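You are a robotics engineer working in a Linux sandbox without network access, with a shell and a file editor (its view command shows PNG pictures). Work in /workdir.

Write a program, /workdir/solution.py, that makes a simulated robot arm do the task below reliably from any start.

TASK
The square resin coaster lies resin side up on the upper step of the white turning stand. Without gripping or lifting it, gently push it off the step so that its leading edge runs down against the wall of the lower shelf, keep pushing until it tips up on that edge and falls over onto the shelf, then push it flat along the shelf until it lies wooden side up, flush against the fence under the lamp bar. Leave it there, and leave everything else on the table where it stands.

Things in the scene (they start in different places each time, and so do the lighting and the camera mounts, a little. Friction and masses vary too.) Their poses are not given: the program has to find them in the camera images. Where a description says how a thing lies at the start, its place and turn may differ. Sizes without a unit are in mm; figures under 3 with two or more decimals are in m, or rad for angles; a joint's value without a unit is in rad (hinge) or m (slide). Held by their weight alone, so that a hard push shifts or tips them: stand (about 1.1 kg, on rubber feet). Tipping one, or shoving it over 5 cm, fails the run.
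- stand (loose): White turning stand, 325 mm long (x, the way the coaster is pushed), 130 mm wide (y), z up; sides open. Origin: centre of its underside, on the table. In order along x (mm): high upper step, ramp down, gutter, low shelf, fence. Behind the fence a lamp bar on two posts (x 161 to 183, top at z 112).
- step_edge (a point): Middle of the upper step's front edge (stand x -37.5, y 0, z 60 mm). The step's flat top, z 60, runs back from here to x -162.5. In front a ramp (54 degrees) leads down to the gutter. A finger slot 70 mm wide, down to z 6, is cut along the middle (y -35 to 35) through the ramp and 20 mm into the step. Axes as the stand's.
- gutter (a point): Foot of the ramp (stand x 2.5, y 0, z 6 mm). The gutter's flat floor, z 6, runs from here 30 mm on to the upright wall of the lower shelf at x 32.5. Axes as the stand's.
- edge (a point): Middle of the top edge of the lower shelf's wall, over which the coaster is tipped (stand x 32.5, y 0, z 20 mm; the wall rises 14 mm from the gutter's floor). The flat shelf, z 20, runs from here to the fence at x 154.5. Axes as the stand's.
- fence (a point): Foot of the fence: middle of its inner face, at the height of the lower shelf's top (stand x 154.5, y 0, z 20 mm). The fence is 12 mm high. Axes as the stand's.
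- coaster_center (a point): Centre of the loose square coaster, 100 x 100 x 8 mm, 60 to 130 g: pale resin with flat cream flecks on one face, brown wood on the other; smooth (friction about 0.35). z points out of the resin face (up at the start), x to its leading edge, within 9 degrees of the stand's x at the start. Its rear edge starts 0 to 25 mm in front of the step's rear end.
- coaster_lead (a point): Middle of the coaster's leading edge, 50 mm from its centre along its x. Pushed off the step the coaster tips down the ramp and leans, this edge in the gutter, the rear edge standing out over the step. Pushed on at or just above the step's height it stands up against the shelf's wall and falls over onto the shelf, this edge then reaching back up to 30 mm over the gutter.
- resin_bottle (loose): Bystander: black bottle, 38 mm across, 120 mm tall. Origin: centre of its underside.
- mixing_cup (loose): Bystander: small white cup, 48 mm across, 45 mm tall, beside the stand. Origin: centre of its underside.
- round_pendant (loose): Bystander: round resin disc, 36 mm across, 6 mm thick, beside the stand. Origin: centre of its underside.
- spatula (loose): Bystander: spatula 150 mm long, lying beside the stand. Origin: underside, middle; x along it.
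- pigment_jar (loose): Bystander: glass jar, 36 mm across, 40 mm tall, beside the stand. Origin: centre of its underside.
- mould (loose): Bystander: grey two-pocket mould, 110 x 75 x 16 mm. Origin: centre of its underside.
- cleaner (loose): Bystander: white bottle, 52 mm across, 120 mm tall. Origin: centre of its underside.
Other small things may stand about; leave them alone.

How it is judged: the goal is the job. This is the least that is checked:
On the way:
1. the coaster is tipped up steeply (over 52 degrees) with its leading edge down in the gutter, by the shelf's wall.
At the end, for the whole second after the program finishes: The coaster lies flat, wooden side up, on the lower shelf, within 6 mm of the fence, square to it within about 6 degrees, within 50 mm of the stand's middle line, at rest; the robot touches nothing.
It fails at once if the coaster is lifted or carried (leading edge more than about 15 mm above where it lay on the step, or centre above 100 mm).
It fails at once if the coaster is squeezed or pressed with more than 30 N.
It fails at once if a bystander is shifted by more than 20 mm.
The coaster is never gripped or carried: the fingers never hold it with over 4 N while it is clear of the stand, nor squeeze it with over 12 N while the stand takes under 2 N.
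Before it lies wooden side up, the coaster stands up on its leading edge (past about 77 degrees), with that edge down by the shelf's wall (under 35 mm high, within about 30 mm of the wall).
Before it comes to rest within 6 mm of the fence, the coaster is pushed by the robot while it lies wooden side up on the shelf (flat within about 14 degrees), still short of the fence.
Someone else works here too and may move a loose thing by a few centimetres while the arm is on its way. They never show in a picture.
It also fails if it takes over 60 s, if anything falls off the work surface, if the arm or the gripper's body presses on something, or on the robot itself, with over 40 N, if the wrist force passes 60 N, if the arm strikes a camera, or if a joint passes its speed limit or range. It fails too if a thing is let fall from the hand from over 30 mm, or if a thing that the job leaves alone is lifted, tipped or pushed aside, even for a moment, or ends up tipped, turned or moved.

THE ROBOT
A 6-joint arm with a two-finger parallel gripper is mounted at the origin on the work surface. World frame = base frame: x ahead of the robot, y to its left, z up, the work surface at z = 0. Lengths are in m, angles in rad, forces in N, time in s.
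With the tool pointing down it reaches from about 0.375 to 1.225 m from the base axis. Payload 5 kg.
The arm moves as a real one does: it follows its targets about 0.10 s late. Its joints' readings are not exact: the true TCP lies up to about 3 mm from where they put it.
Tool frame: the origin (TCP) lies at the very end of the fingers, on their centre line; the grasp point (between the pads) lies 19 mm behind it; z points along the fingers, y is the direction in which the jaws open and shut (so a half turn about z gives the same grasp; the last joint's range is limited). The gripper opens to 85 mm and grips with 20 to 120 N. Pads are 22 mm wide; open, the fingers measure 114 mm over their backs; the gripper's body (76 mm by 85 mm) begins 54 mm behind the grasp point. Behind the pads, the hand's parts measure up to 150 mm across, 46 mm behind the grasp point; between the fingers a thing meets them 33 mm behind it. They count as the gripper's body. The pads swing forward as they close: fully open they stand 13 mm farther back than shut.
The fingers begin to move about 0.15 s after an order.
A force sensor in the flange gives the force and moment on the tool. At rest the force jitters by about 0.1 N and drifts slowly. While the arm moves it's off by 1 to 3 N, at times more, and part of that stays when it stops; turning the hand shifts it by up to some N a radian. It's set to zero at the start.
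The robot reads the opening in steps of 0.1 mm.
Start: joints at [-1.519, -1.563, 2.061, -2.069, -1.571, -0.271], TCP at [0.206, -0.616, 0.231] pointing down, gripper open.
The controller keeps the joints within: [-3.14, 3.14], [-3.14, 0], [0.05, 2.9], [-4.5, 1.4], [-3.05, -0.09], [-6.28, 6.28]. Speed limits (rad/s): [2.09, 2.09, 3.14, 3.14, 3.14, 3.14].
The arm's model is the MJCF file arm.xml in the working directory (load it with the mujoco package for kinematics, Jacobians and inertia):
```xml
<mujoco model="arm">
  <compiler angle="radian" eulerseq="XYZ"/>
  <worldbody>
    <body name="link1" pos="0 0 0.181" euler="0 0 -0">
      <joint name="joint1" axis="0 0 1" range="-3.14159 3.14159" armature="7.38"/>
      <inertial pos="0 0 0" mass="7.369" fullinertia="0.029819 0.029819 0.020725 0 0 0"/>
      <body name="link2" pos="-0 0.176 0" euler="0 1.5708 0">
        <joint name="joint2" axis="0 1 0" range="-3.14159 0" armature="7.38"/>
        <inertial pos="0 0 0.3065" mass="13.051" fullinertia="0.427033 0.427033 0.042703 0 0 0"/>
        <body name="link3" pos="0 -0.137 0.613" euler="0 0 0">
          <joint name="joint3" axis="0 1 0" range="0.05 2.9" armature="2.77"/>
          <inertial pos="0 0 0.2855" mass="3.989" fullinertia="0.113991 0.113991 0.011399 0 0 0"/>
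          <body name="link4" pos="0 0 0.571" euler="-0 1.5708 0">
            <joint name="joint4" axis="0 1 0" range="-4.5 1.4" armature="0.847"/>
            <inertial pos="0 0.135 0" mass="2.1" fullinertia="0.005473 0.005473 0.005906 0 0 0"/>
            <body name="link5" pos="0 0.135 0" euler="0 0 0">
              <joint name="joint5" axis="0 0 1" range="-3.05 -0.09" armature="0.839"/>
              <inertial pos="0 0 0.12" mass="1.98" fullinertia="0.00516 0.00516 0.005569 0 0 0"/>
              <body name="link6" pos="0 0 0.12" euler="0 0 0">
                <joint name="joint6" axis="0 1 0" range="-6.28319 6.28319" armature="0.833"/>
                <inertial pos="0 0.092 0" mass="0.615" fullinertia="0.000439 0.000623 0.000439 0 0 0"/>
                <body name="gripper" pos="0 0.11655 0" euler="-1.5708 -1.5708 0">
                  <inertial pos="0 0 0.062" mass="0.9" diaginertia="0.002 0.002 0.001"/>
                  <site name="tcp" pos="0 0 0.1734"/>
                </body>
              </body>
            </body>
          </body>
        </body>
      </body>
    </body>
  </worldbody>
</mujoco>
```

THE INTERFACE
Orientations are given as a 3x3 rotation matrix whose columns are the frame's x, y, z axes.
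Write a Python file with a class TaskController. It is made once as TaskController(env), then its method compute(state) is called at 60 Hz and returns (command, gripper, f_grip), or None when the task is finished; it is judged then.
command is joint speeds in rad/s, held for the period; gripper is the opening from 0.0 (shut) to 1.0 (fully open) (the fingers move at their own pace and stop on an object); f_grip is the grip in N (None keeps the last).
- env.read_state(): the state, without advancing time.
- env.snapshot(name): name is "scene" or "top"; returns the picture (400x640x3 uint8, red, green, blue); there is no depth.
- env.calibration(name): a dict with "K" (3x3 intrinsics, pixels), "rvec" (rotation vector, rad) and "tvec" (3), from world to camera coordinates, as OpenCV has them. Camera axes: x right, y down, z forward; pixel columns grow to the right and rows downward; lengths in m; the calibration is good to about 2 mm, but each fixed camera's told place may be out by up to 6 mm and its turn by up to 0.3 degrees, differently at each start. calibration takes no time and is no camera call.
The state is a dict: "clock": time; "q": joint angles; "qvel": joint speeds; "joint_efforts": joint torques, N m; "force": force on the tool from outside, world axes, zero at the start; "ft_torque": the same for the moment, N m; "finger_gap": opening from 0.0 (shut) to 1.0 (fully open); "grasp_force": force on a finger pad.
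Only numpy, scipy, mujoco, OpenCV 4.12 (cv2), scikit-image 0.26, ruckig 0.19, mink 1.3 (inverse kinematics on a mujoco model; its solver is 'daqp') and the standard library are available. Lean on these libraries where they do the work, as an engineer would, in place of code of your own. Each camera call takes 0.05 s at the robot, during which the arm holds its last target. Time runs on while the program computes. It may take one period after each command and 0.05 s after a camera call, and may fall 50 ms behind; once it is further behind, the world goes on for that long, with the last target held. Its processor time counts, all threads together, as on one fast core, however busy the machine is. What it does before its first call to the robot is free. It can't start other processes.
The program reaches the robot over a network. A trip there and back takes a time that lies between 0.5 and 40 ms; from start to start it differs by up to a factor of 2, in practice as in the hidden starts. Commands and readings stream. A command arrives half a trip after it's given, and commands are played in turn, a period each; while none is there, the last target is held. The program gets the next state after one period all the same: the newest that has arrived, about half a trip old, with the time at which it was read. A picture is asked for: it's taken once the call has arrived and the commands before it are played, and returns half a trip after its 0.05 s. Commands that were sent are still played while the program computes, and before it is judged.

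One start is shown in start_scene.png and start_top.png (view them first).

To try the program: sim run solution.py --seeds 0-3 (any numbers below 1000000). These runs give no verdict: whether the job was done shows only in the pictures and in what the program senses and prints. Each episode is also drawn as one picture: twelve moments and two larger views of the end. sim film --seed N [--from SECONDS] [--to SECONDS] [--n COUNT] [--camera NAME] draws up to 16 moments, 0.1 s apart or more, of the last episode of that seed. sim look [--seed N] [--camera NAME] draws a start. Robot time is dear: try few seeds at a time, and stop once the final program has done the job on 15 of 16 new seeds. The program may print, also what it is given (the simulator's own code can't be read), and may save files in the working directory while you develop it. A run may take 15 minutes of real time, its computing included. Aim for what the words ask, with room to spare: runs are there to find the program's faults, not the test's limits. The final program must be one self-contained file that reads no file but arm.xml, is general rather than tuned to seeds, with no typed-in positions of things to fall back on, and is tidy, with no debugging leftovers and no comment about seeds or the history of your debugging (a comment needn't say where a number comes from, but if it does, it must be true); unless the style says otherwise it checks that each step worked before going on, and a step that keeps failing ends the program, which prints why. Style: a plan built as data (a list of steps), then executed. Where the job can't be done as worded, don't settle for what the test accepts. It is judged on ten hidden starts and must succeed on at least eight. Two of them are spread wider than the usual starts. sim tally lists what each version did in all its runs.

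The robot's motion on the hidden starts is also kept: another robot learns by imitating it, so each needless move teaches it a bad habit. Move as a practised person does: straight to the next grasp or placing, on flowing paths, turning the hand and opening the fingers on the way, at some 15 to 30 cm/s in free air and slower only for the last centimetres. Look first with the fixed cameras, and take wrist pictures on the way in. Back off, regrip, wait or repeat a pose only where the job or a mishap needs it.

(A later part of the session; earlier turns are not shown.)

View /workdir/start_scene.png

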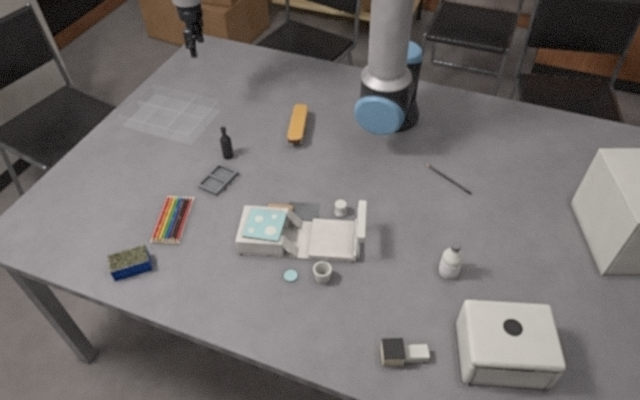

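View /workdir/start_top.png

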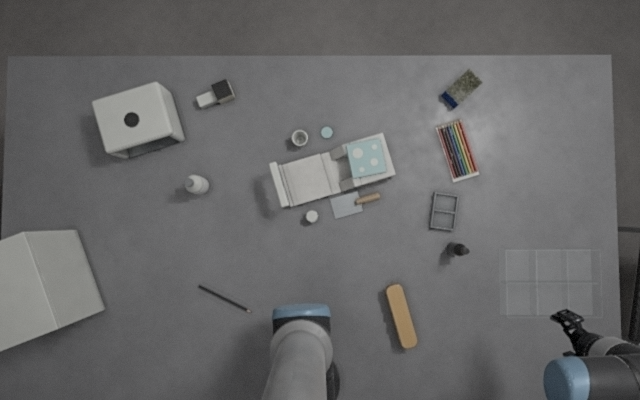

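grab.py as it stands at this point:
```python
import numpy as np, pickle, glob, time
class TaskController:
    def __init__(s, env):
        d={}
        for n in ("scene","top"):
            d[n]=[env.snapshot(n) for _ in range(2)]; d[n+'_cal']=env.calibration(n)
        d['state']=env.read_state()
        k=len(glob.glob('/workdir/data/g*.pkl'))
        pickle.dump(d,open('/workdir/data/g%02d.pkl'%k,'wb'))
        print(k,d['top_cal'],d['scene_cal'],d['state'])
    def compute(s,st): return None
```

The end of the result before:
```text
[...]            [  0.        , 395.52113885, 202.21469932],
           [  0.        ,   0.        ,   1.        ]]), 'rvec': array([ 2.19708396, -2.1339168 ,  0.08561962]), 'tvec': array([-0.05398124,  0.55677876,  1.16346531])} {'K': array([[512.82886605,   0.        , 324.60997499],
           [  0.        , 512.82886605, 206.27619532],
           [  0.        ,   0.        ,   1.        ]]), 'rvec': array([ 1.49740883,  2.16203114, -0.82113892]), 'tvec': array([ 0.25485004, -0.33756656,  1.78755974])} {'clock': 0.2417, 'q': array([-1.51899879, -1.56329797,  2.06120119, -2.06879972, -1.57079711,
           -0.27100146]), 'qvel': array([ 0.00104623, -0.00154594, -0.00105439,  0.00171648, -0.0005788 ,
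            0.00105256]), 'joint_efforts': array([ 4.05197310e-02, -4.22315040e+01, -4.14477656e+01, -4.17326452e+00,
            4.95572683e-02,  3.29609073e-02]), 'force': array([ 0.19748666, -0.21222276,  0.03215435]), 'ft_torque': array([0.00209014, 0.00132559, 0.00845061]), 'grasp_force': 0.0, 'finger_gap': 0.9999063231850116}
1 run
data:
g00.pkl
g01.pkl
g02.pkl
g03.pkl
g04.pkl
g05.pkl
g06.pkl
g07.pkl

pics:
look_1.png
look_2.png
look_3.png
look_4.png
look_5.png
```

```bash
cd /workdir; cat > v.py <<'E'
import pickle,cv2,numpy as np
T=[];S=[]
for k in range(8):
    d=pickle.load(open('data/g%02d.pkl'%k,'rb'))
    T.append(d['top'][0]);S.append(d['scene'][0])
    for n in('top','scene'):
        c=d[n+'_cal'];R=cv2.Rodrigues(c['rvec'])[0];print(n,-R.T@c['tvec'],end=' ')
    print(np.std(d['top'][0].astype(float)-d['top'][1]))
g=lambda L,c:np.vstack([np.hstack(L[i:i+c]) for i in range(0,len(L),c)])[...,::-1]
cv2.imwrite('pics/T.png',g(T,2));cv2.imwrite('pics/S.png',g(S,2))
E
python v.py
```

View /workdir/pics/T.png

View /workdir/pics/S.png

```text
top [ 0.46702093 -0.05875037  1.20490621] scene [1.42263421 0.30607111 1.17184382] 2.1963852286681225
top [ 0.44951491 -0.04817782  1.22596561] scene [1.42542763 0.28465735 1.13346925] 2.1465665811584778
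top [ 0.4609443  -0.03122251  1.23127501] scene [1.44194253 0.31222803 1.15761307] 2.3618653614109637
top [ 0.47397402 -0.04802077  1.23218534] scene [1.44116637 0.2967873  1.15888796] 2.226642640072146
top [ 0.45057098 -0.06128073  1.22935447] scene [1.4387377  0.32187018 1.15852832] 2.182653097997213
top [ 0.45946819 -0.03633472  1.21702733] scene [1.42896588 0.29386627 1.1577175 ] 2.4182750674925724
top [ 0.48663481 -0.06233253  1.21943622] scene [1.4242967  0.30027255 1.16438494] 2.379097239697703
top [ 0.44631119 -0.0576049   1.20998185] scene [1.41688319 0.28888991 1.1328081 ] 2.1160413769600757
```

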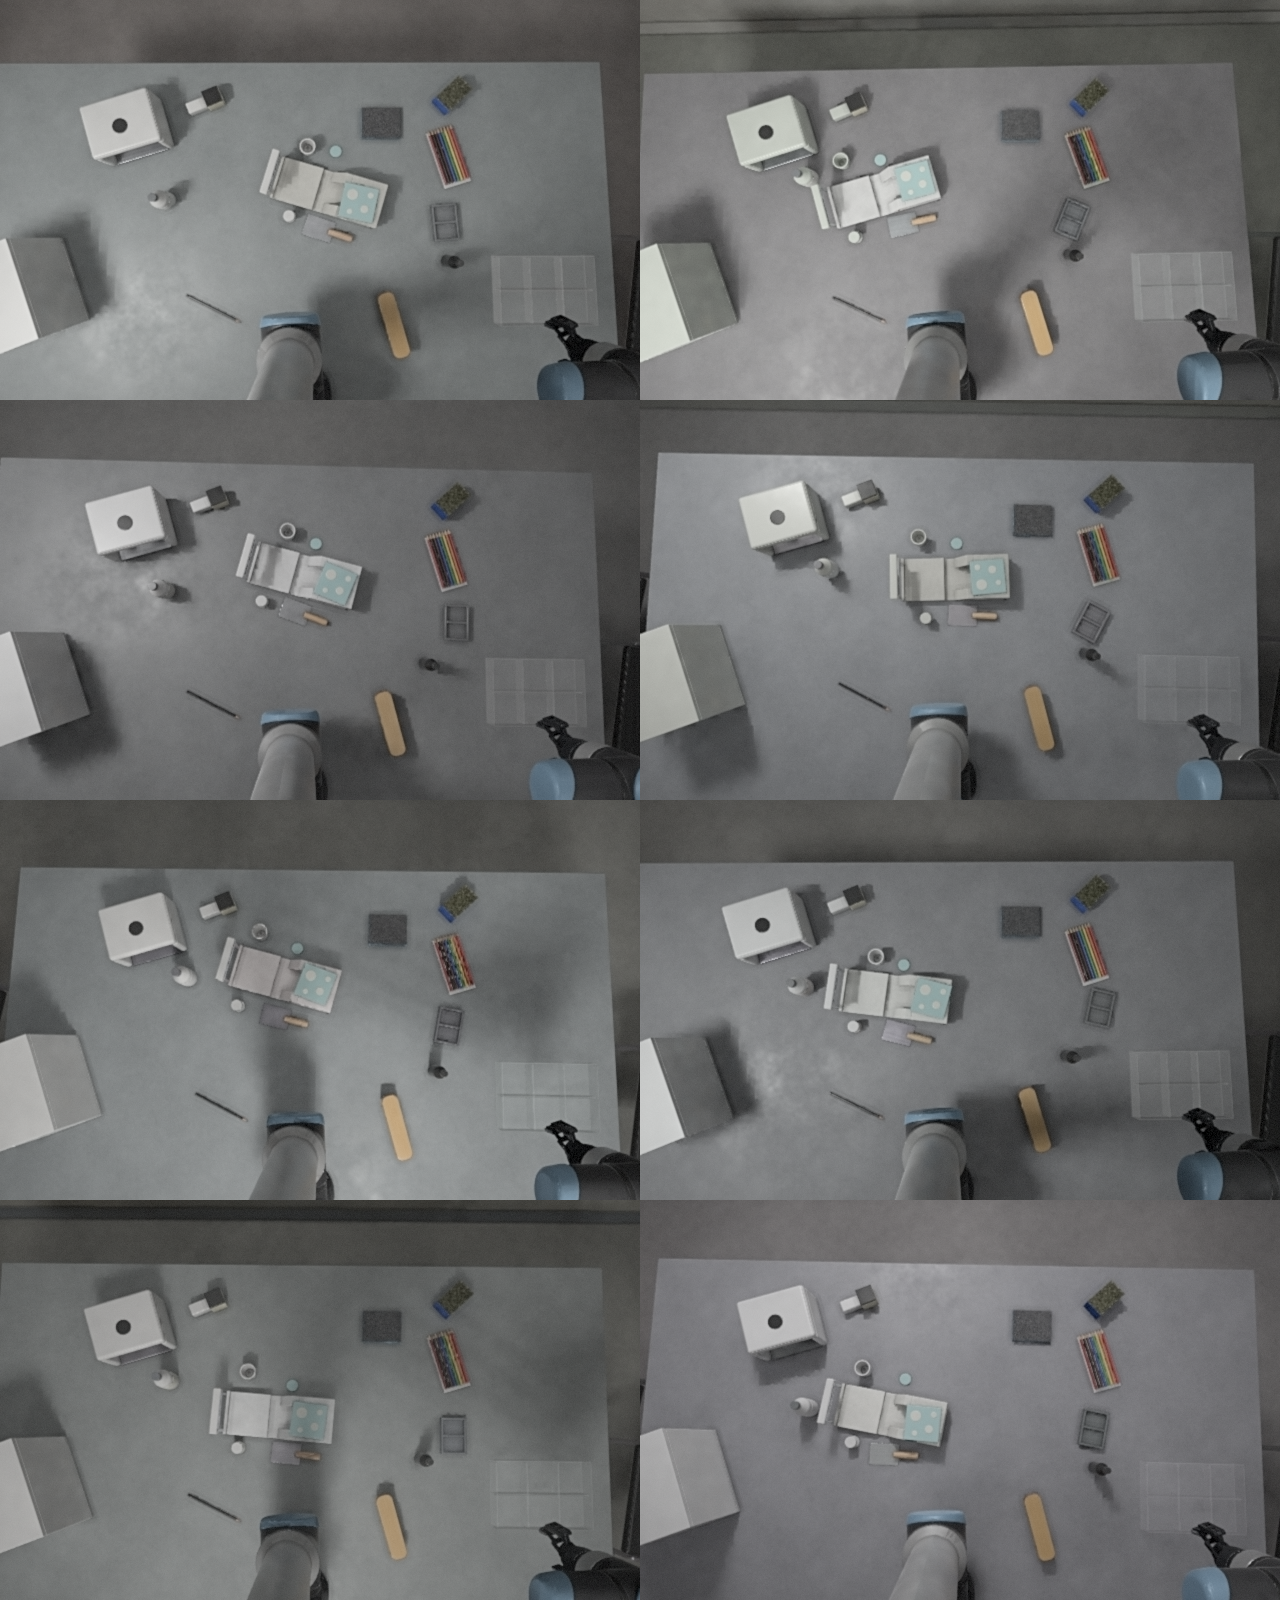

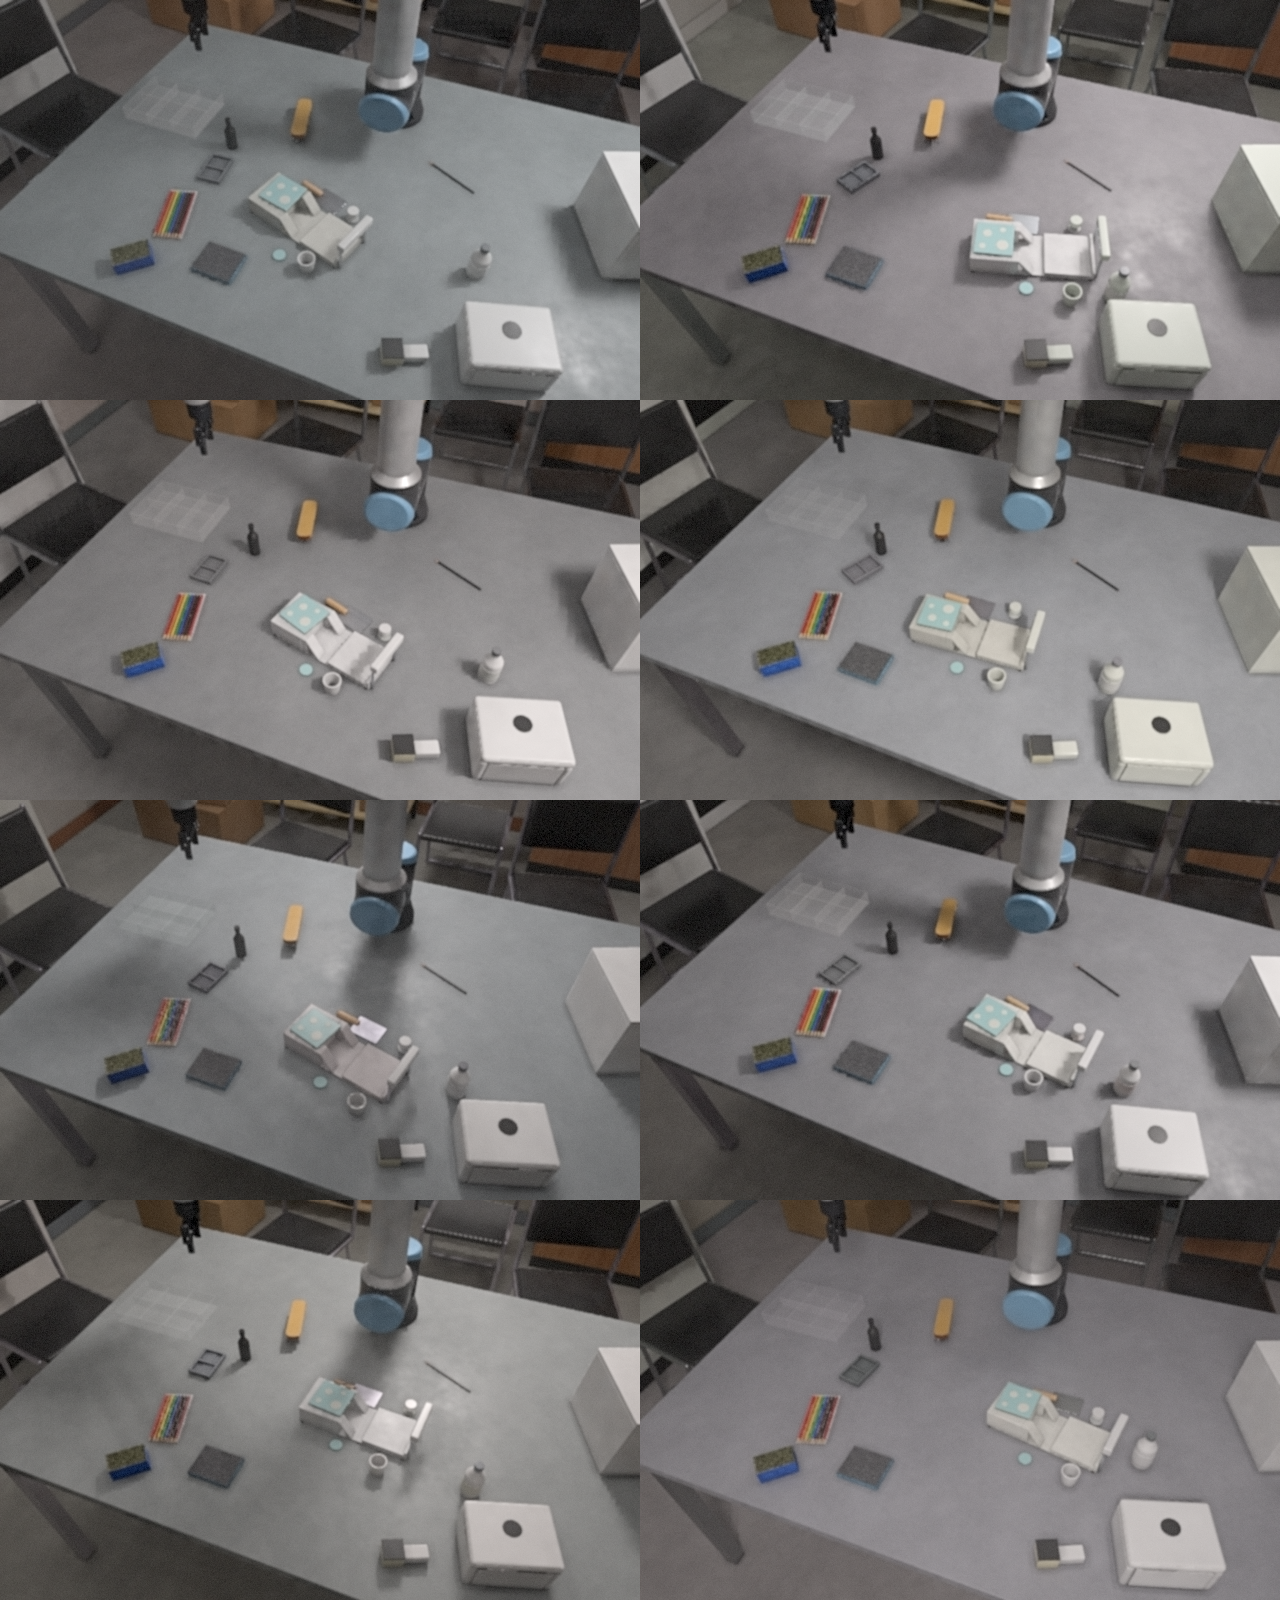

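```bash
cd /workdir; cat > v.py <<'E'
import pickle,cv2,numpy as np
L=[]
cs={0:((325,188),(310,220)),1:((240,192),(400,245)),3:((310,178),(338,232)),4:((280,175),(350,250))}
for k,(a,b) in cs.items():
    d=pickle.load(open('data/g%02d.pkl'%k,'rb'))
    for n,c in(('top',a),('scene',b)):
        im=np.mean(d[n],0)[c[1]-55:c[1]+55,c[0]-80:c[0]+80]
        L.append(cv2.resize(np.clip(im*1.2,0,255).astype(np.uint8),None,fx=5,fy=5,interpolation=cv2.INTER_CUBIC))
g=lambda L,c:np.vstack([np.hstack(L[i:i+c]) for i in range(0,len(L),c)])[...,::-1]
cv2.imwrite('pics/Z.png',g(L,2))
E
python v.py
```

View /workdir/pics/Z.png

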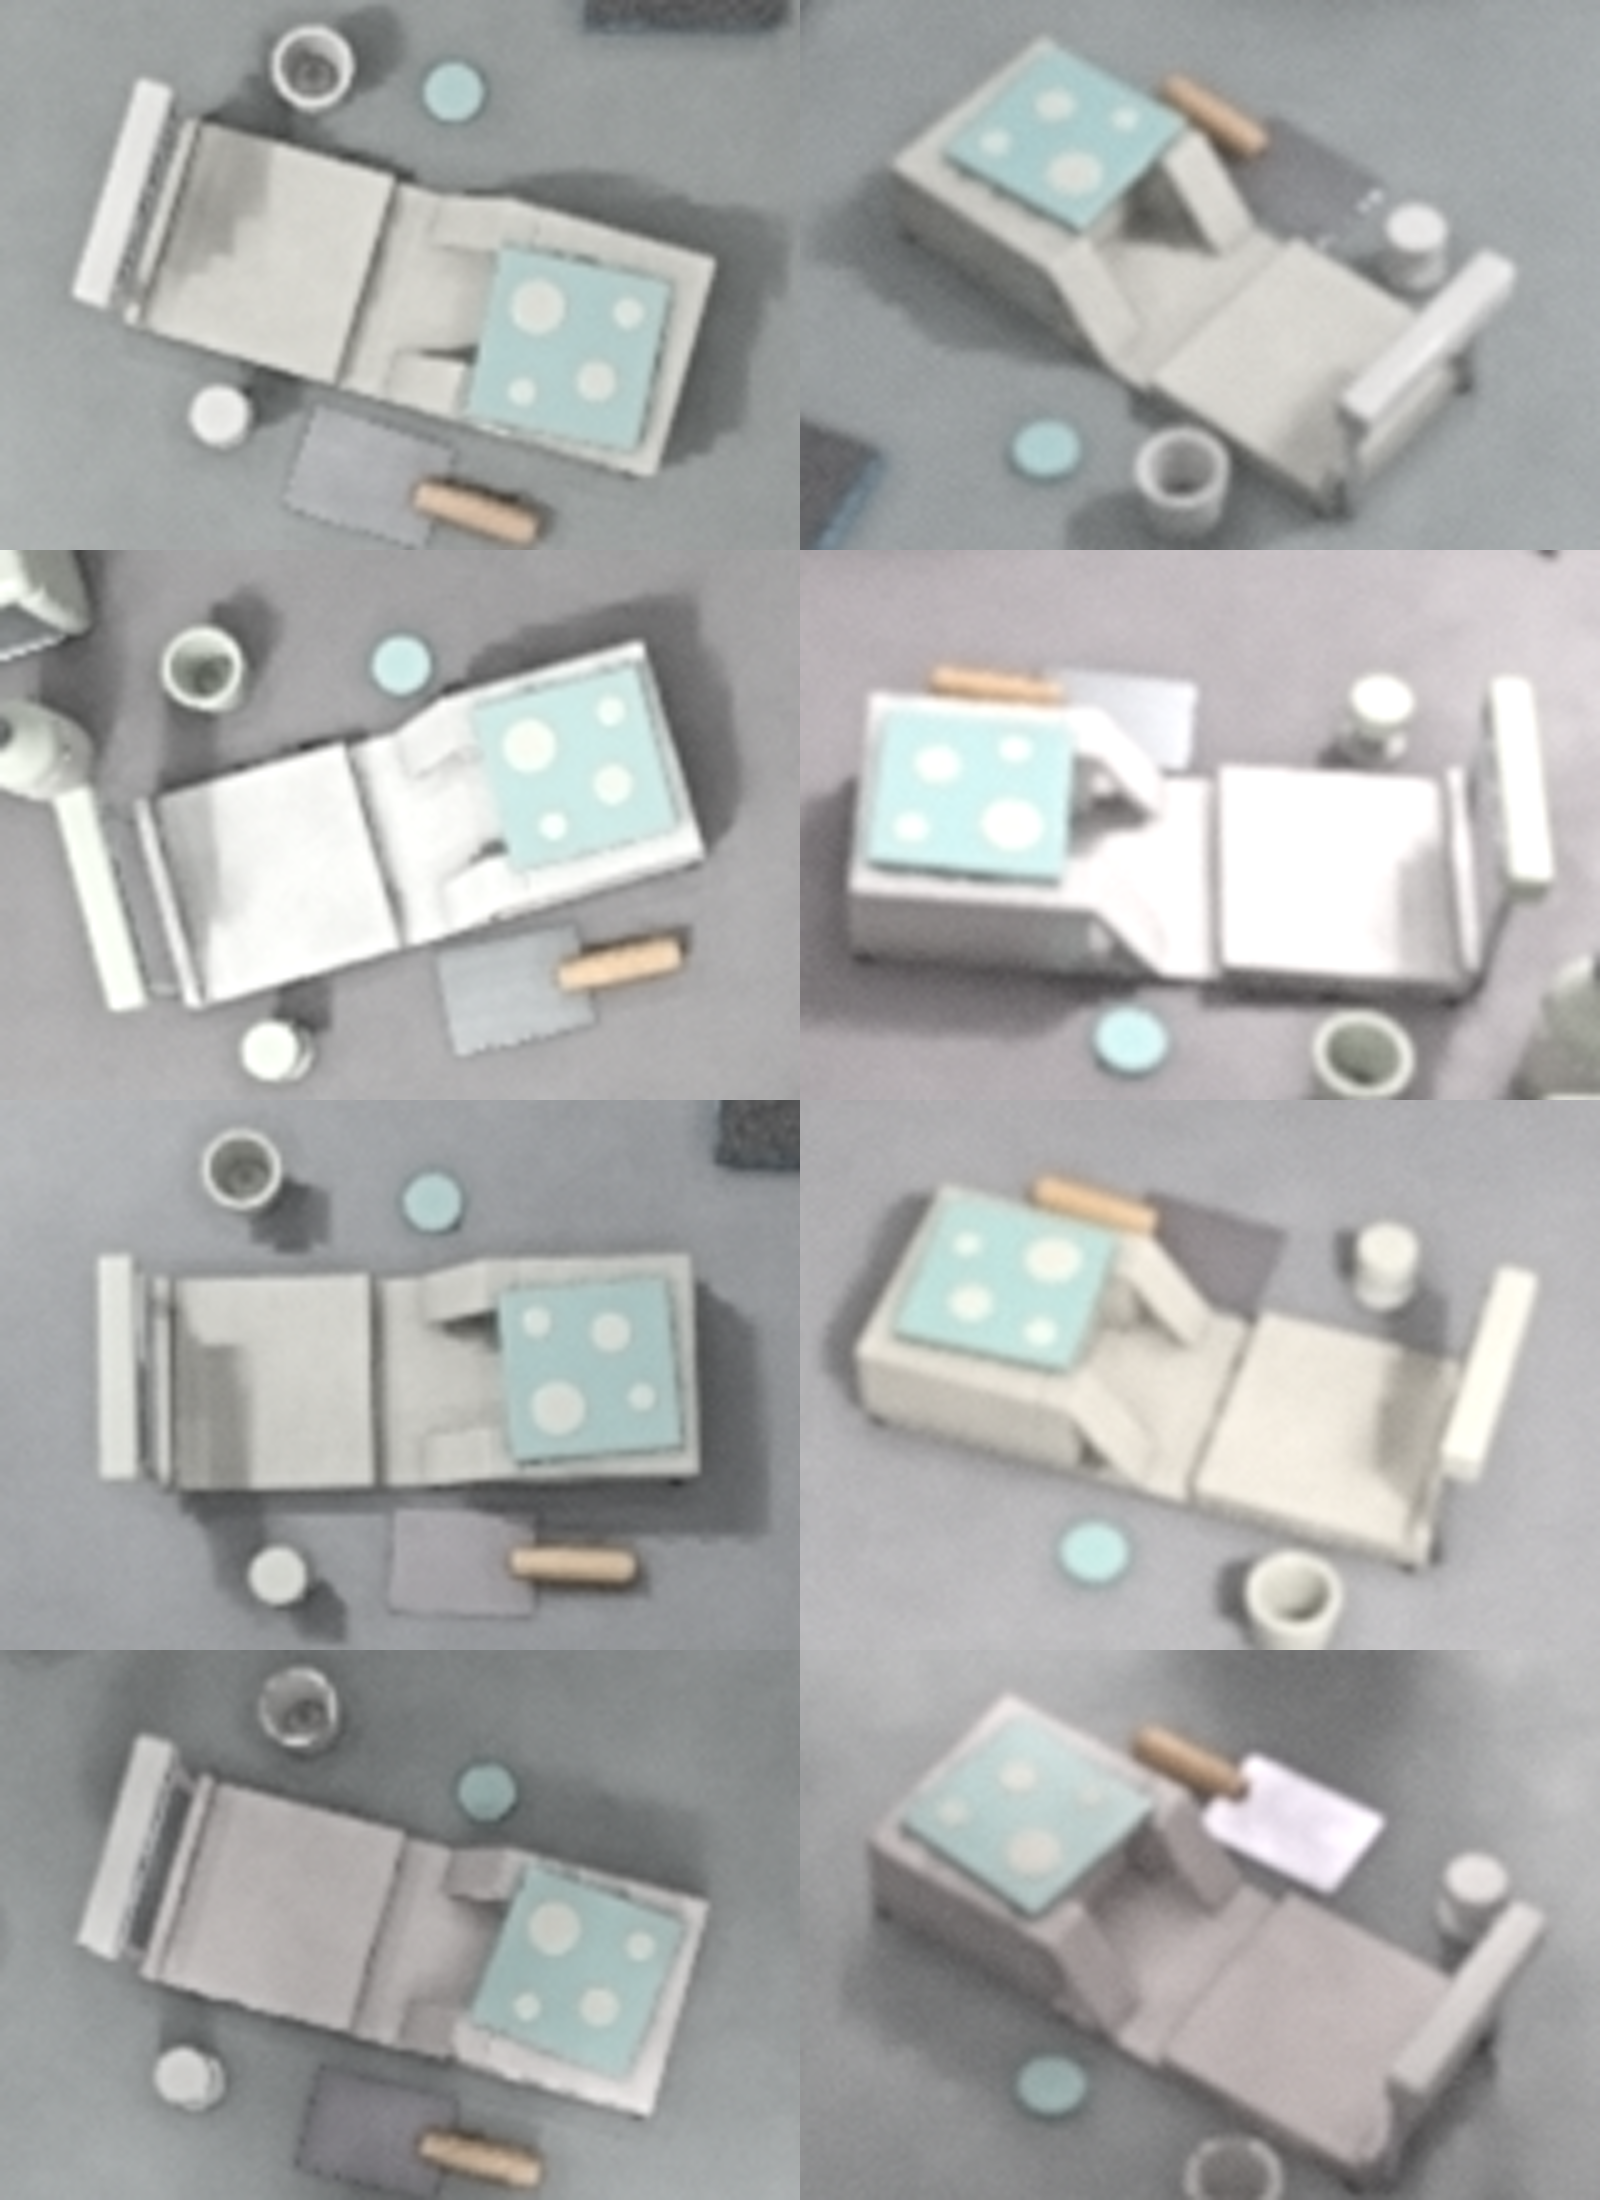

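```bash
cd /workdir; cat > mech.py <<'E'
import mujoco,numpy as np,sys
def model(mu,muf,m,gap,yaw,y0):
    h=gap/2+.007
    return mujoco.MjModel.from_xml_string(f'''<mujoco><compiler angle="radian"/><option timestep="0.001" cone="elliptic" impratio="5" integrator="implicitfast"/>
<default><geom friction="{mu}" solref="0.005 1"/></default>
<asset><mesh name="r" vertex="-.0575 0 .006 -.0575 0 .06 -.0375 0 .06 .0025 0 .006 -.0575 .03 .006 -.0575 .03 .06 -.0375 .03 .06 .0025 .03 .006"/></asset>
<worldbody><geom type="box" pos="-.11 0 .03" size=".0525 .065 .03"/><geom type="mesh" mesh="r" pos="0 .035 0"/><geom type="mesh" mesh="r" pos="0 -.065 0"/>
<geom type="box" pos="0 0 -.004" size=".1625 .065 .01"/><geom type="box" pos=".0975 0 .01" size=".065 .065 .01"/><geom type="box" pos=".1585 0 .026" size=".004 .065 .006"/>
<body pos="-.1 {y0} .064" euler="0 0 {yaw}"><freejoint/><geom type="box" size=".05 .05 .004" mass="{m}"/></body>
<body gravcomp="1"><joint type="slide" axis="1 0 0" damping="600"/><joint type="slide" axis="0 0 1" damping="600"/><joint axis="0 -1 0" damping="10" armature=".1"/>
<geom type="box" pos="0 {h} .03" size=".011 .007 .03" friction="{muf}" mass="2"/><geom type="box" pos="0 {-h} .03" size=".011 .007 .03" friction="{muf}" mass="2"/></body>
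</worldbody><actuator><position joint="a" kp="20000"/><position joint="b" kp="20000"/><position joint="c" kp="300"/></actuator></mujoco>'''.replace('axis="1 0 0"','name="a" axis="1 0 0"').replace('axis="0 0 1"','name="b" axis="0 0 1"').replace('axis="0 -1 0"','name="c" axis="0 -1 0"'))
def run(path,mu=.35,muf=1.,m=.09,gap=.02,yaw=0.1,y0=0.005,dx=0,dz=0,verbose=False):
    M=model(mu,muf,m,gap,yaw,y0);d=mujoco.MjData(M)
    P=np.array([p[:3] for p in path],float);T=np.r_[0,np.cumsum(np.linalg.norm(np.diff(P[:,:2],axis=0),axis=1)/[p[3] for p in path[1:]])]
    P=(P+[dx,dz,0])*[.001,.001,np.pi/180];d.qpos[7:]=P[0];F=0;Fs=0;ev={};k=0;f=np.zeros(6)
    while d.time<T[-1]+.7:
        d.ctrl[:]=[np.interp(d.time,T,P[:,i]) for i in range(3)];mujoco.mj_step(M,d);k+=1
        R=d.xmat[1].reshape(3,3);th=np.degrees(np.arctan2(R[0,2],R[2,2]))%360;lead=(d.xpos[1]+R[:,0]*.05)*1000
        s=0
        for i,c in enumerate(d.contact):
            if M.geom_bodyid[c.geom2]==2 or M.geom_bodyid[c.geom1]==2: mujoco.mj_contactForce(M,d,i,f);s+=np.linalg.norm(f[:3])
        Fs+=(s-Fs)/40;F=max(F,Fs)
        for a in(60,80,110):
            if a<th<200 and a not in ev: ev[a]=(round(lead[0]),round(lead[2]),round(d.qpos[7]*1000))
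        if verbose and k%100==0: print('%.1f finger %.0f %.0f th %.0f lead %s F %.1f'%(d.time,*d.qpos[7:9]*1000,th,lead.round(),Fs))
    return 'th %.0f lead %s yaw %.1f F %.1f %s'%(th,lead.round(),np.degrees(np.arctan2(R[0,1],R[1,1])),F,ev)
if __name__=='__main__':
    path=[(-175,63.5,0),(-90,63.5,0,70),(35,63.5,0,60)]
    print(run(path,verbose=True))
    for mu in(.2,.28,.35,.45,.55):
        for muf in(.35,.7,1.,1.4): print(mu,muf,run(path,mu,muf))
E
python mech.py
```

```text
0.1 finger -170 63 th 360 lead [-50.  10.  64.] F 0.0
0.2 finger -163 64 th 360 lead [-50.  10.  64.] F 0.0
0.3 finger -156 64 th 360 lead [-44.   7.  64.] F 0.4
0.4 finger -149 64 th 0 lead [-37.   5.  64.] F 0.5
0.5 finger -142 64 th 360 lead [-31.   2.  64.] F 0.5
0.6 finger -135 64 th 360 lead [-24.   1.  64.] F 0.5
0.7 finger -128 64 th 360 lead [-17.   1.  64.] F 0.5
0.8 finger -121 64 th 0 lead [-10.   1.  64.] F 0.5
0.9 finger -114 64 th 0 lead [-3.  1. 64.] F 0.5
1.0 finger -107 64 th 0 lead [ 4.  1. 64.] F 0.5
1.1 finger -100 64 th 0 lead [11.  1. 64.] F 0.4
1.2 finger -93 64 th 0 lead [18.  1. 64.] F 0.4
1.3 finger -87 64 th 2 lead [24.  1. 62.] F 0.5
1.4 finger -81 64 th 6 lead [30.  1. 57.] F 0.6
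1.5 finger -75 64 th 46 lead [19. -1.  8.] F 0.0
1.6 finger -69 64 th 43 lead [23. -0.  9.] F 0.0
1.7 finger -63 64 th 42 lead [25. -0.  9.] F 0.2
1.8 finger -58 64 th 42 lead [30. -0.  9.] F 24.5
1.9 finger -54 67 th 44 lead [30. -0.  8.] F 90.1
2.0 finger -50 69 th 47 lead [30. -0.  8.] F 154.2
2.1 finger -39 64 th 62 lead [29. -0.  8.] F 20.6
2.2 finger -33 64 th 62 lead [29. -0.  8.] F 2.6
2.3 finger -27 64 th 66 lead [29. -0.  8.] F 0.7
2.4 finger -21 64 th 70 lead [29. -0.  7.] F 0.5
2.5 finger -15 64 th 73 lead [29. -0.  7.] F 0.3
2.6 finger -9 64 th 77 lead [29. -0.  7.] F 0.2
2.7 finger -3 64 th 81 lead [29. -0.  7.] F 0.1
2.8 finger 3 64 th 84 lead [29. -0.  6.] F 0.0
2.9 finger 9 64 th 88 lead [29. -0.  6.] F 0.0
3.0 finger 15 64 th 92 lead [28. -0.  6.] F 0.3
3.1 finger 21 64 th 100 lead [26. -0.  7.] F 0.1
3.2 finger 27 64 th 113 lead [23. -0.  8.] F 0.0
3.3 finger 33 64 th 164 lead [ 7. -0. 17.] F 0.0
3.4 finger 35 63 th 180 lead [ 6. -0. 24.] F 0.0
3.5 finger 35 64 th 180 lead [ 6. -0. 24.] F 0.0
3.6 finger 35 64 th 180 lead [ 6. -0. 24.] F 0.0
3.7 finger 35 64 th 180 lead [ 6. -0. 24.] F 0.0
3.8 finger 35 64 th 180 lead [ 6. -0. 24.] F 0.0
3.9 finger 35 64 th 180 lead [ 6. -0. 24.] F 0.0
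th 180 lead [ 6. -0. 24.] yaw -0.0 F 159.8 {60: (29, 8, -41), 80: (29, 7, -4), 110: (24, 7, 27)}
0.2 0.35 th 180 lead [ 5.  2. 24.] yaw 0.0 F 0.9 {60: (29, 8, -35), 80: (29, 7, -4), 110: (24, 7, 26)}
0.2 0.7 th 180 lead [ 5.  1. 24.] yaw 0.0 F 5.2 {60: (29, 8, -35), 80: (29, 7, -4), 110: (24, 7, 25)}
0.2 1.0 th 180 lead [ 5.  2. 24.] yaw 0.0 F 182.0 {60: (29, 8, -35), 80: (29, 7, -4), 110: (24, 7, 26)}
0.2 1.4 th 180 lead [ 6.  1. 24.] yaw 0.0 F 281.7 {60: (29, 8, -36), 80: (29, 7, -4), 110: (24, 7, 25)}
0.28 0.35 th 180 lead [ 6.  2. 24.] yaw -0.0 F 0.9 {60: (29, 8, -35), 80: (29, 7, -4), 110: (24, 7, 26)}
0.28 0.7 th 180 lead [ 6.  4. 24.] yaw -0.4 F 5.6 {60: (29, 8, -35), 80: (29, 7, -4), 110: (24, 7, 26)}
0.28 1.0 th 180 lead [ 6.  1. 24.] yaw 0.0 F 184.5 {60: (29, 8, -35), 80: (29, 7, -4), 110: (24, 7, 26)}
0.28 1.4 th 180 lead [ 6.  0. 24.] yaw -0.5 F 284.3 {60: (29, 8, -35), 80: (29, 7, -4), 110: (24, 7, 26)}
0.35 0.35 th 180 lead [ 6.  6. 24.] yaw 0.0 F 0.9 {60: (29, 8, -35), 80: (29, 7, -4), 110: (24, 7, 26)}
0.35 0.7 th 180 lead [ 7.  1. 24.] yaw -1.2 F 4.7 {60: (29, 8, -35), 80: (29, 7, -4), 110: (24, 7, 26)}
0.35 1.0 th 180 lead [ 6. -0. 24.] yaw -0.0 F 159.8 {60: (29, 8, -41), 80: (29, 7, -4), 110: (24, 7, 27)}
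0.35 1.4 th 180 lead [ 6.  0. 24.] yaw 0.0 F 268.4 {60: (29, 8, -35), 80: (29, 7, -23), 110: (24, 7, 26)}
0.45 0.35 th 180 lead [ 9.  2. 24.] yaw -0.0 F 0.5 {60: (8, 8, -57), 80: (8, 7, -24), 110: (8, 7, 7)}
0.45 0.7 th 180 lead [ 7.  1. 24.] yaw -0.0 F 2.5 {60: (29, 8, -35), 80: (29, 7, -4), 110: (24, 7, 27)}
0.45 1.0 th 180 lead [ 7. -2. 24.] yaw -1.0 F 158.6 {60: (29, 8, -35), 80: (29, 7, -4), 110: (24, 7, 27)}
0.45 1.4 th 180 lead [ 7. -1. 24.] yaw 0.6 F 270.9 {60: (29, 8, -36), 80: (29, 7, -4), 110: (24, 7, 27)}
0.55 0.35 th 180 lead [ 8.  4. 24.] yaw -0.5 F 1.1 {60: (29, 8, -35), 80: (29, 7, -4), 110: (24, 7, 27)}
0.55 0.7 th 180 lead [ 8.  0. 24.] yaw -0.0 F 3.5 {60: (29, 8, -35), 80: (29, 7, -4), 110: (24, 7, 28)}
0.55 1.0 th 180 lead [ 8.  1. 24.] yaw -0.0 F 158.7 {60: (29, 8, -35), 80: (29, 7, -4), 110: (24, 7, 27)}
0.55 1.4 th 21 lead [61.  1. 24.] yaw -0.0 F 3.0 {}
```

```bash
cd /workdir; cat > per.py <<'E'
import cv2
import numpy as np

MM = 1e-3

# Stand and coaster dimensions, in the stand's frame.
STEP_REAR, STEP_EDGE, STEP_Z = -162.5 * MM, -37.5 * MM, 60 * MM
GUTTER_X, GUTTER_Z = 2.5 * MM, 6 * MM
WALL_X, SHELF_Z = 32.5 * MM, 20 * MM
FENCE_X, FENCE_Z, STAND_FRONT = 154.5 * MM, 32 * MM, 162.5 * MM
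LAMP_REAR, LAMP_FRONT, LAMP_Z = 161 * MM, 183 * MM, 112 * MM
HALF_WIDTH, HALF_SLOT = 65 * MM, 35 * MM
HALF_COASTER, THICKNESS = 50 * MM, 8 * MM


# ---------------------------------------------------------------- geometry

def place(pose, points):
    """World points of `points` (n, 3), given in the planar frame(s) `pose` (..., 3) = x, y, yaw."""
    pose, points = np.asarray(pose)[..., None, :], np.asarray(points)
    c, s = np.cos(pose[..., 2]), np.sin(pose[..., 2])
    x = pose[..., 0] + c * points[:, 0] - s * points[:, 1]
    y = pose[..., 1] + s * points[:, 0] + c * points[:, 1]
    return np.stack([x, y, np.broadcast_to(points[:, 2], x.shape)], axis=-1)


def wrap(angle, period=2 * np.pi):
    return (angle + period / 2) % period - period / 2


def relative(frame, pose):
    """The planar pose `pose` as seen from the planar frame `frame`."""
    dx, dy, turn = np.subtract(pose, frame)
    c, s = np.cos(frame[2]), np.sin(frame[2])
    return np.array([c * dx + s * dy, c * dy - s * dx, wrap(turn)])


def grid(xs, ys, yaws):
    return np.stack(np.meshgrid(xs, ys, yaws), axis=-1).reshape(-1, 3)


def span(half, step):
    return np.arange(-round(half / step), round(half / step) + 1) * step


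def rectangle(x0, x1, half_y, z):
    corners = [(x0, -half_y, z), (x1, -half_y, z), (x1, half_y, z), (x0, half_y, z)]
    return list(zip(corners, corners[1:] + corners[:1]))


def outline(edges):
    """Cut 3-D edges into pieces of about 30 mm; returns their ends, (2 * pieces, 3)."""
    ends = []
    for a, b in np.array(edges):
        cuts = np.linspace(a, b, max(1, round(np.linalg.norm(b - a) / (30 * MM))) + 1)
        ends += [p for piece in zip(cuts, cuts[1:]) for p in piece]
    return np.array(ends)


def stand_outline():
    edges = rectangle(WALL_X, FENCE_X, HALF_WIDTH, SHELF_Z)
    del edges[1]
    edges += rectangle(LAMP_REAR, LAMP_FRONT, HALF_WIDTH, LAMP_Z)
    edges.append(((STEP_REAR, -HALF_WIDTH, STEP_Z), (STEP_REAR, HALF_WIDTH, STEP_Z)))
    profile = [(STEP_REAR, STEP_Z), (STEP_EDGE, STEP_Z), (GUTTER_X, GUTTER_Z), (WALL_X, GUTTER_Z)]
    for y in (-HALF_WIDTH, HALF_WIDTH):
        edges += [((x0, y, z0), (x1, y, z1)) for (x0, z0), (x1, z1) in zip(profile, profile[1:])]
    for y in (-HALF_SLOT, HALF_SLOT):
        edges.append(((STEP_EDGE, y, STEP_Z), (GUTTER_X, y, GUTTER_Z)))
    return outline(edges)


STAND_OUTLINE = stand_outline()


# ---------------------------------------------------------------- vision

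class View:
    """One calibrated picture, with the measurements made in it."""

    def __init__(self, picture, calibration):
        rotation = cv2.Rodrigues(np.asarray(calibration["rvec"], float))[0]
        self.matrix = calibration["K"] @ np.column_stack([rotation, calibration["tvec"]])
        red, green, blue = cv2.split(cv2.log(picture.astype(np.float32) + 10))
        self.brightness = (red + green + blue) / 3
        self.resin = (green + blue) / 2 - red
        self.wood = red - blue

    def project(self, points):
        h = points @ self.matrix[:, :3].T + self.matrix[:, 3]
        return (h[..., :2] / h[..., 2:]).astype(np.float32)

    def edge_scores(self, channel, ends, poses, blur):
        """For each pose, the mean contrast (0 to 1) across the pieces of an outline."""
        smooth = cv2.GaussianBlur(channel, (0, 0), blur)
        slope = cv2.merge([cv2.Sobel(smooth, -1, 1, 0, ksize=1), cv2.Sobel(smooth, -1, 0, 1, ksize=1)])
        pixels = self.project(place(poses, ends))
        start, along = pixels[:, 0::2], pixels[:, 1::2] - pixels[:, 0::2]
        mean = sum(cv2.remap(slope, start + t * along, None, cv2.INTER_LINEAR)
                   for t in (0.125, 0.375, 0.625, 0.875)) / 4
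        contrast = np.abs(mean[..., 0] * along[..., 1] - mean[..., 1] * along[..., 0])
        contrast /= np.hypot(along[..., 0], along[..., 1]) + 1e-6
        return np.mean(contrast / (contrast + 0.1), axis=1)

    def fit(self, channel, ends, poses):
        """The best of the candidate poses for an outline, refined, and its score."""
        pose = poses[self.edge_scores(channel, ends, poses, 1.0).argmax()]
        for step in (2 * MM, 0.5 * MM):
            poses = pose + grid(span(3 * step, step), span(3 * step, step), span(18 * step, 6 * step))
            scores = self.edge_scores(channel, ends, poses, 0.6)
            pose = poses[scores.argmax()]
        return pose, scores.max()

    def square_map(self, channel, z, centre, reach):
        """How much more of a colour a coaster-sized patch at height z has than all sides of it.

        Returns the map and the world position of each of its cells."""
        cell = 4 * MM
        xs, ys = np.meshgrid(centre[0] + span(reach, cell), centre[1] + span(reach, cell))
        points = np.stack([xs, ys, np.full_like(xs, z)], axis=-1)
        flat = cv2.remap(channel, self.project(points), None, cv2.INTER_LINEAR, borderMode=cv2.BORDER_REPLICATE)
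        inner, outer = cv2.blur(flat, (23, 23)), cv2.blur(flat, (41, 41))
        return (inner - outer) / (1 - (23 / 41) ** 2), points
E
cat > tp.py <<'E'
from per import *
import pickle,time,glob
L=[]
for k,f in enumerate(sorted(glob.glob('data/g*.pkl'))):
    d=pickle.load(open(f,'rb'));t=time.process_time()
    V=[View(d[n][0],d[n+'_cal']) for n in('top','scene')]
    m=[v.square_map(v.resin,.068,(.65,0),.65) for v in V];mm=np.minimum(m[0][0],m[1][0]);i=np.unravel_index(mm.argmax(),mm.shape);c=m[0][1][i]
    far=np.linalg.norm(m[0][1]-c,axis=-1)>.1
    print(k,'blob',mm.max().round(3),mm[far].max().round(3))
    r=[]
    for v,n in zip(V,('top','scene')):
        sq=outline(rectangle(-.05,.05,.05,.068))
        cp,cs=v.fit(v.resin,sq,grid(c[0]+span(.024,.004),c[1]+span(.024,.004),span(.75,.1)))
        yaws=(cp[2]+np.arange(4)[:,None]*np.pi/2+span(.24,.03)).ravel()
        off=grid(.1+span(.024,.004),span(.028,.004),[0])
        P=np.concatenate([np.c_[place([cp[0],cp[1],y],off)[:,:2],np.full(len(off),y)] for y in yaws])
        sp,ss=v.fit(v.brightness,STAND_OUTLINE,P)
        sc=v.edge_scores(v.brightness,STAND_OUTLINE,P,.6);oth=sc[np.abs(wrap(P[:,2]-sp[2]))>.5].max()
        rel=relative(sp,cp);rel[2]=wrap(rel[2],np.pi/2)
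        print('  ',n,(sp*[1e3,1e3,57.3]).round(1),round(ss,2),round(oth,2),(rel*[1e3,1e3,57.3]).round(1),round(cs,2))
        u=v.project(np.array([[sp[0],sp[1],.04]]))[0].astype(int);o=u-[80,55]
        im=cv2.resize(d[n][0][o[1]:o[1]+110,o[0]:o[0]+160],None,fx=4,fy=4,interpolation=cv2.INTER_CUBIC)
        for p,e in((sp,STAND_OUTLINE),(cp,sq)):
            for a in (v.project(place(p,e))-o+.5)*4-.5: cv2.circle(im,tuple(np.round(a).astype(int).tolist()),1,(255,0,0),-1)
        L.append(im)
    print('   t',time.process_time()-t)
g=lambda L,c:np.vstack([np.hstack(L[i:i+c]) for i in range(0,len(L),c)])[...,::-1]
cv2.imwrite('pics/Z.png',g(L[:12],3))
E
python tp.py
```

View /workdir/pics/Z.png

```text
0 blob 0.077 0.075
   top [ 191.7 -223.8   99.1] 0.21 0.18 [-127.8    3.5    7. ] 0.15
   scene [  70.3 -319.   183.1] 0.29 0.2 [-131.7   31.7   13.1] 0.17
   t 0.43224712100000007
1 blob 0.072 0.067
   top [594.3 182.8 105.4] 0.74 0.27 [-104.5   -3.6   -1.9] 0.28
   scene [605.  176.7 105.4] 0.66 0.27 [-103.2   -4.7   -1.7] 0.33
   t 0.35627153999999994
2 blob 0.069 0.064
   top [649.6 -11.6  76. ] 0.75 0.32 [-100.9    6.4   -8.1] 0.29
   scene [645.   -4.5  76. ] 0.66 0.34 [-97.4   4.1  -7.9] 0.33
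   t 0.353923051
3 blob 0.076 0.076
   top [ 271.9 -356.8   11.1] 0.21 0.19 [-77.2  11.4   2.9] 0.16
   scene [  95.  -374.5  180.5] 0.28 0.21 [-94.7 -25.1  -2.2] 0.17
   t 0.3518671029999998
4 blob 0.07 0.069
   top [ 302.6 -338.5   12.5] 0.21 0.16 [-110.6   12.2    1.4] 0.14
   scene [ 286.2 -345.6   21.8] 0.22 0.21 [-81.5  31.   -9.1] 0.16
   t 0.3568843920000002
5 blob 0.075 0.074
   top [ 236.  -216.3   96.8] 0.26 0.22 [-123.4    5.7    6.5] 0.15
   scene [  80.  -292.4  186.9] 0.27 0.26 [-108.8   29.4   13.6] 0.24
   t 0.3579238119999997
6 blob 0.067 0.066
   top [520.4  58.   85.8] 0.71 0.36 [-89.9   2.3  -3.1] 0.27
   scene [527.   59.7  86.3] 0.62 0.37 [-89.    1.8  -2.9] 0.33
   t 0.4084131069999999
7 blob 0.08 0.076
   top [517.  167.9  80.7] 0.74 0.33 [-103.2   12.5    8.9] 0.29
   scene [513.6 174.3  80.7] 0.54 0.26 [-103.7    9.4    5.5] 0.34
   t 0.3528383519999996
```

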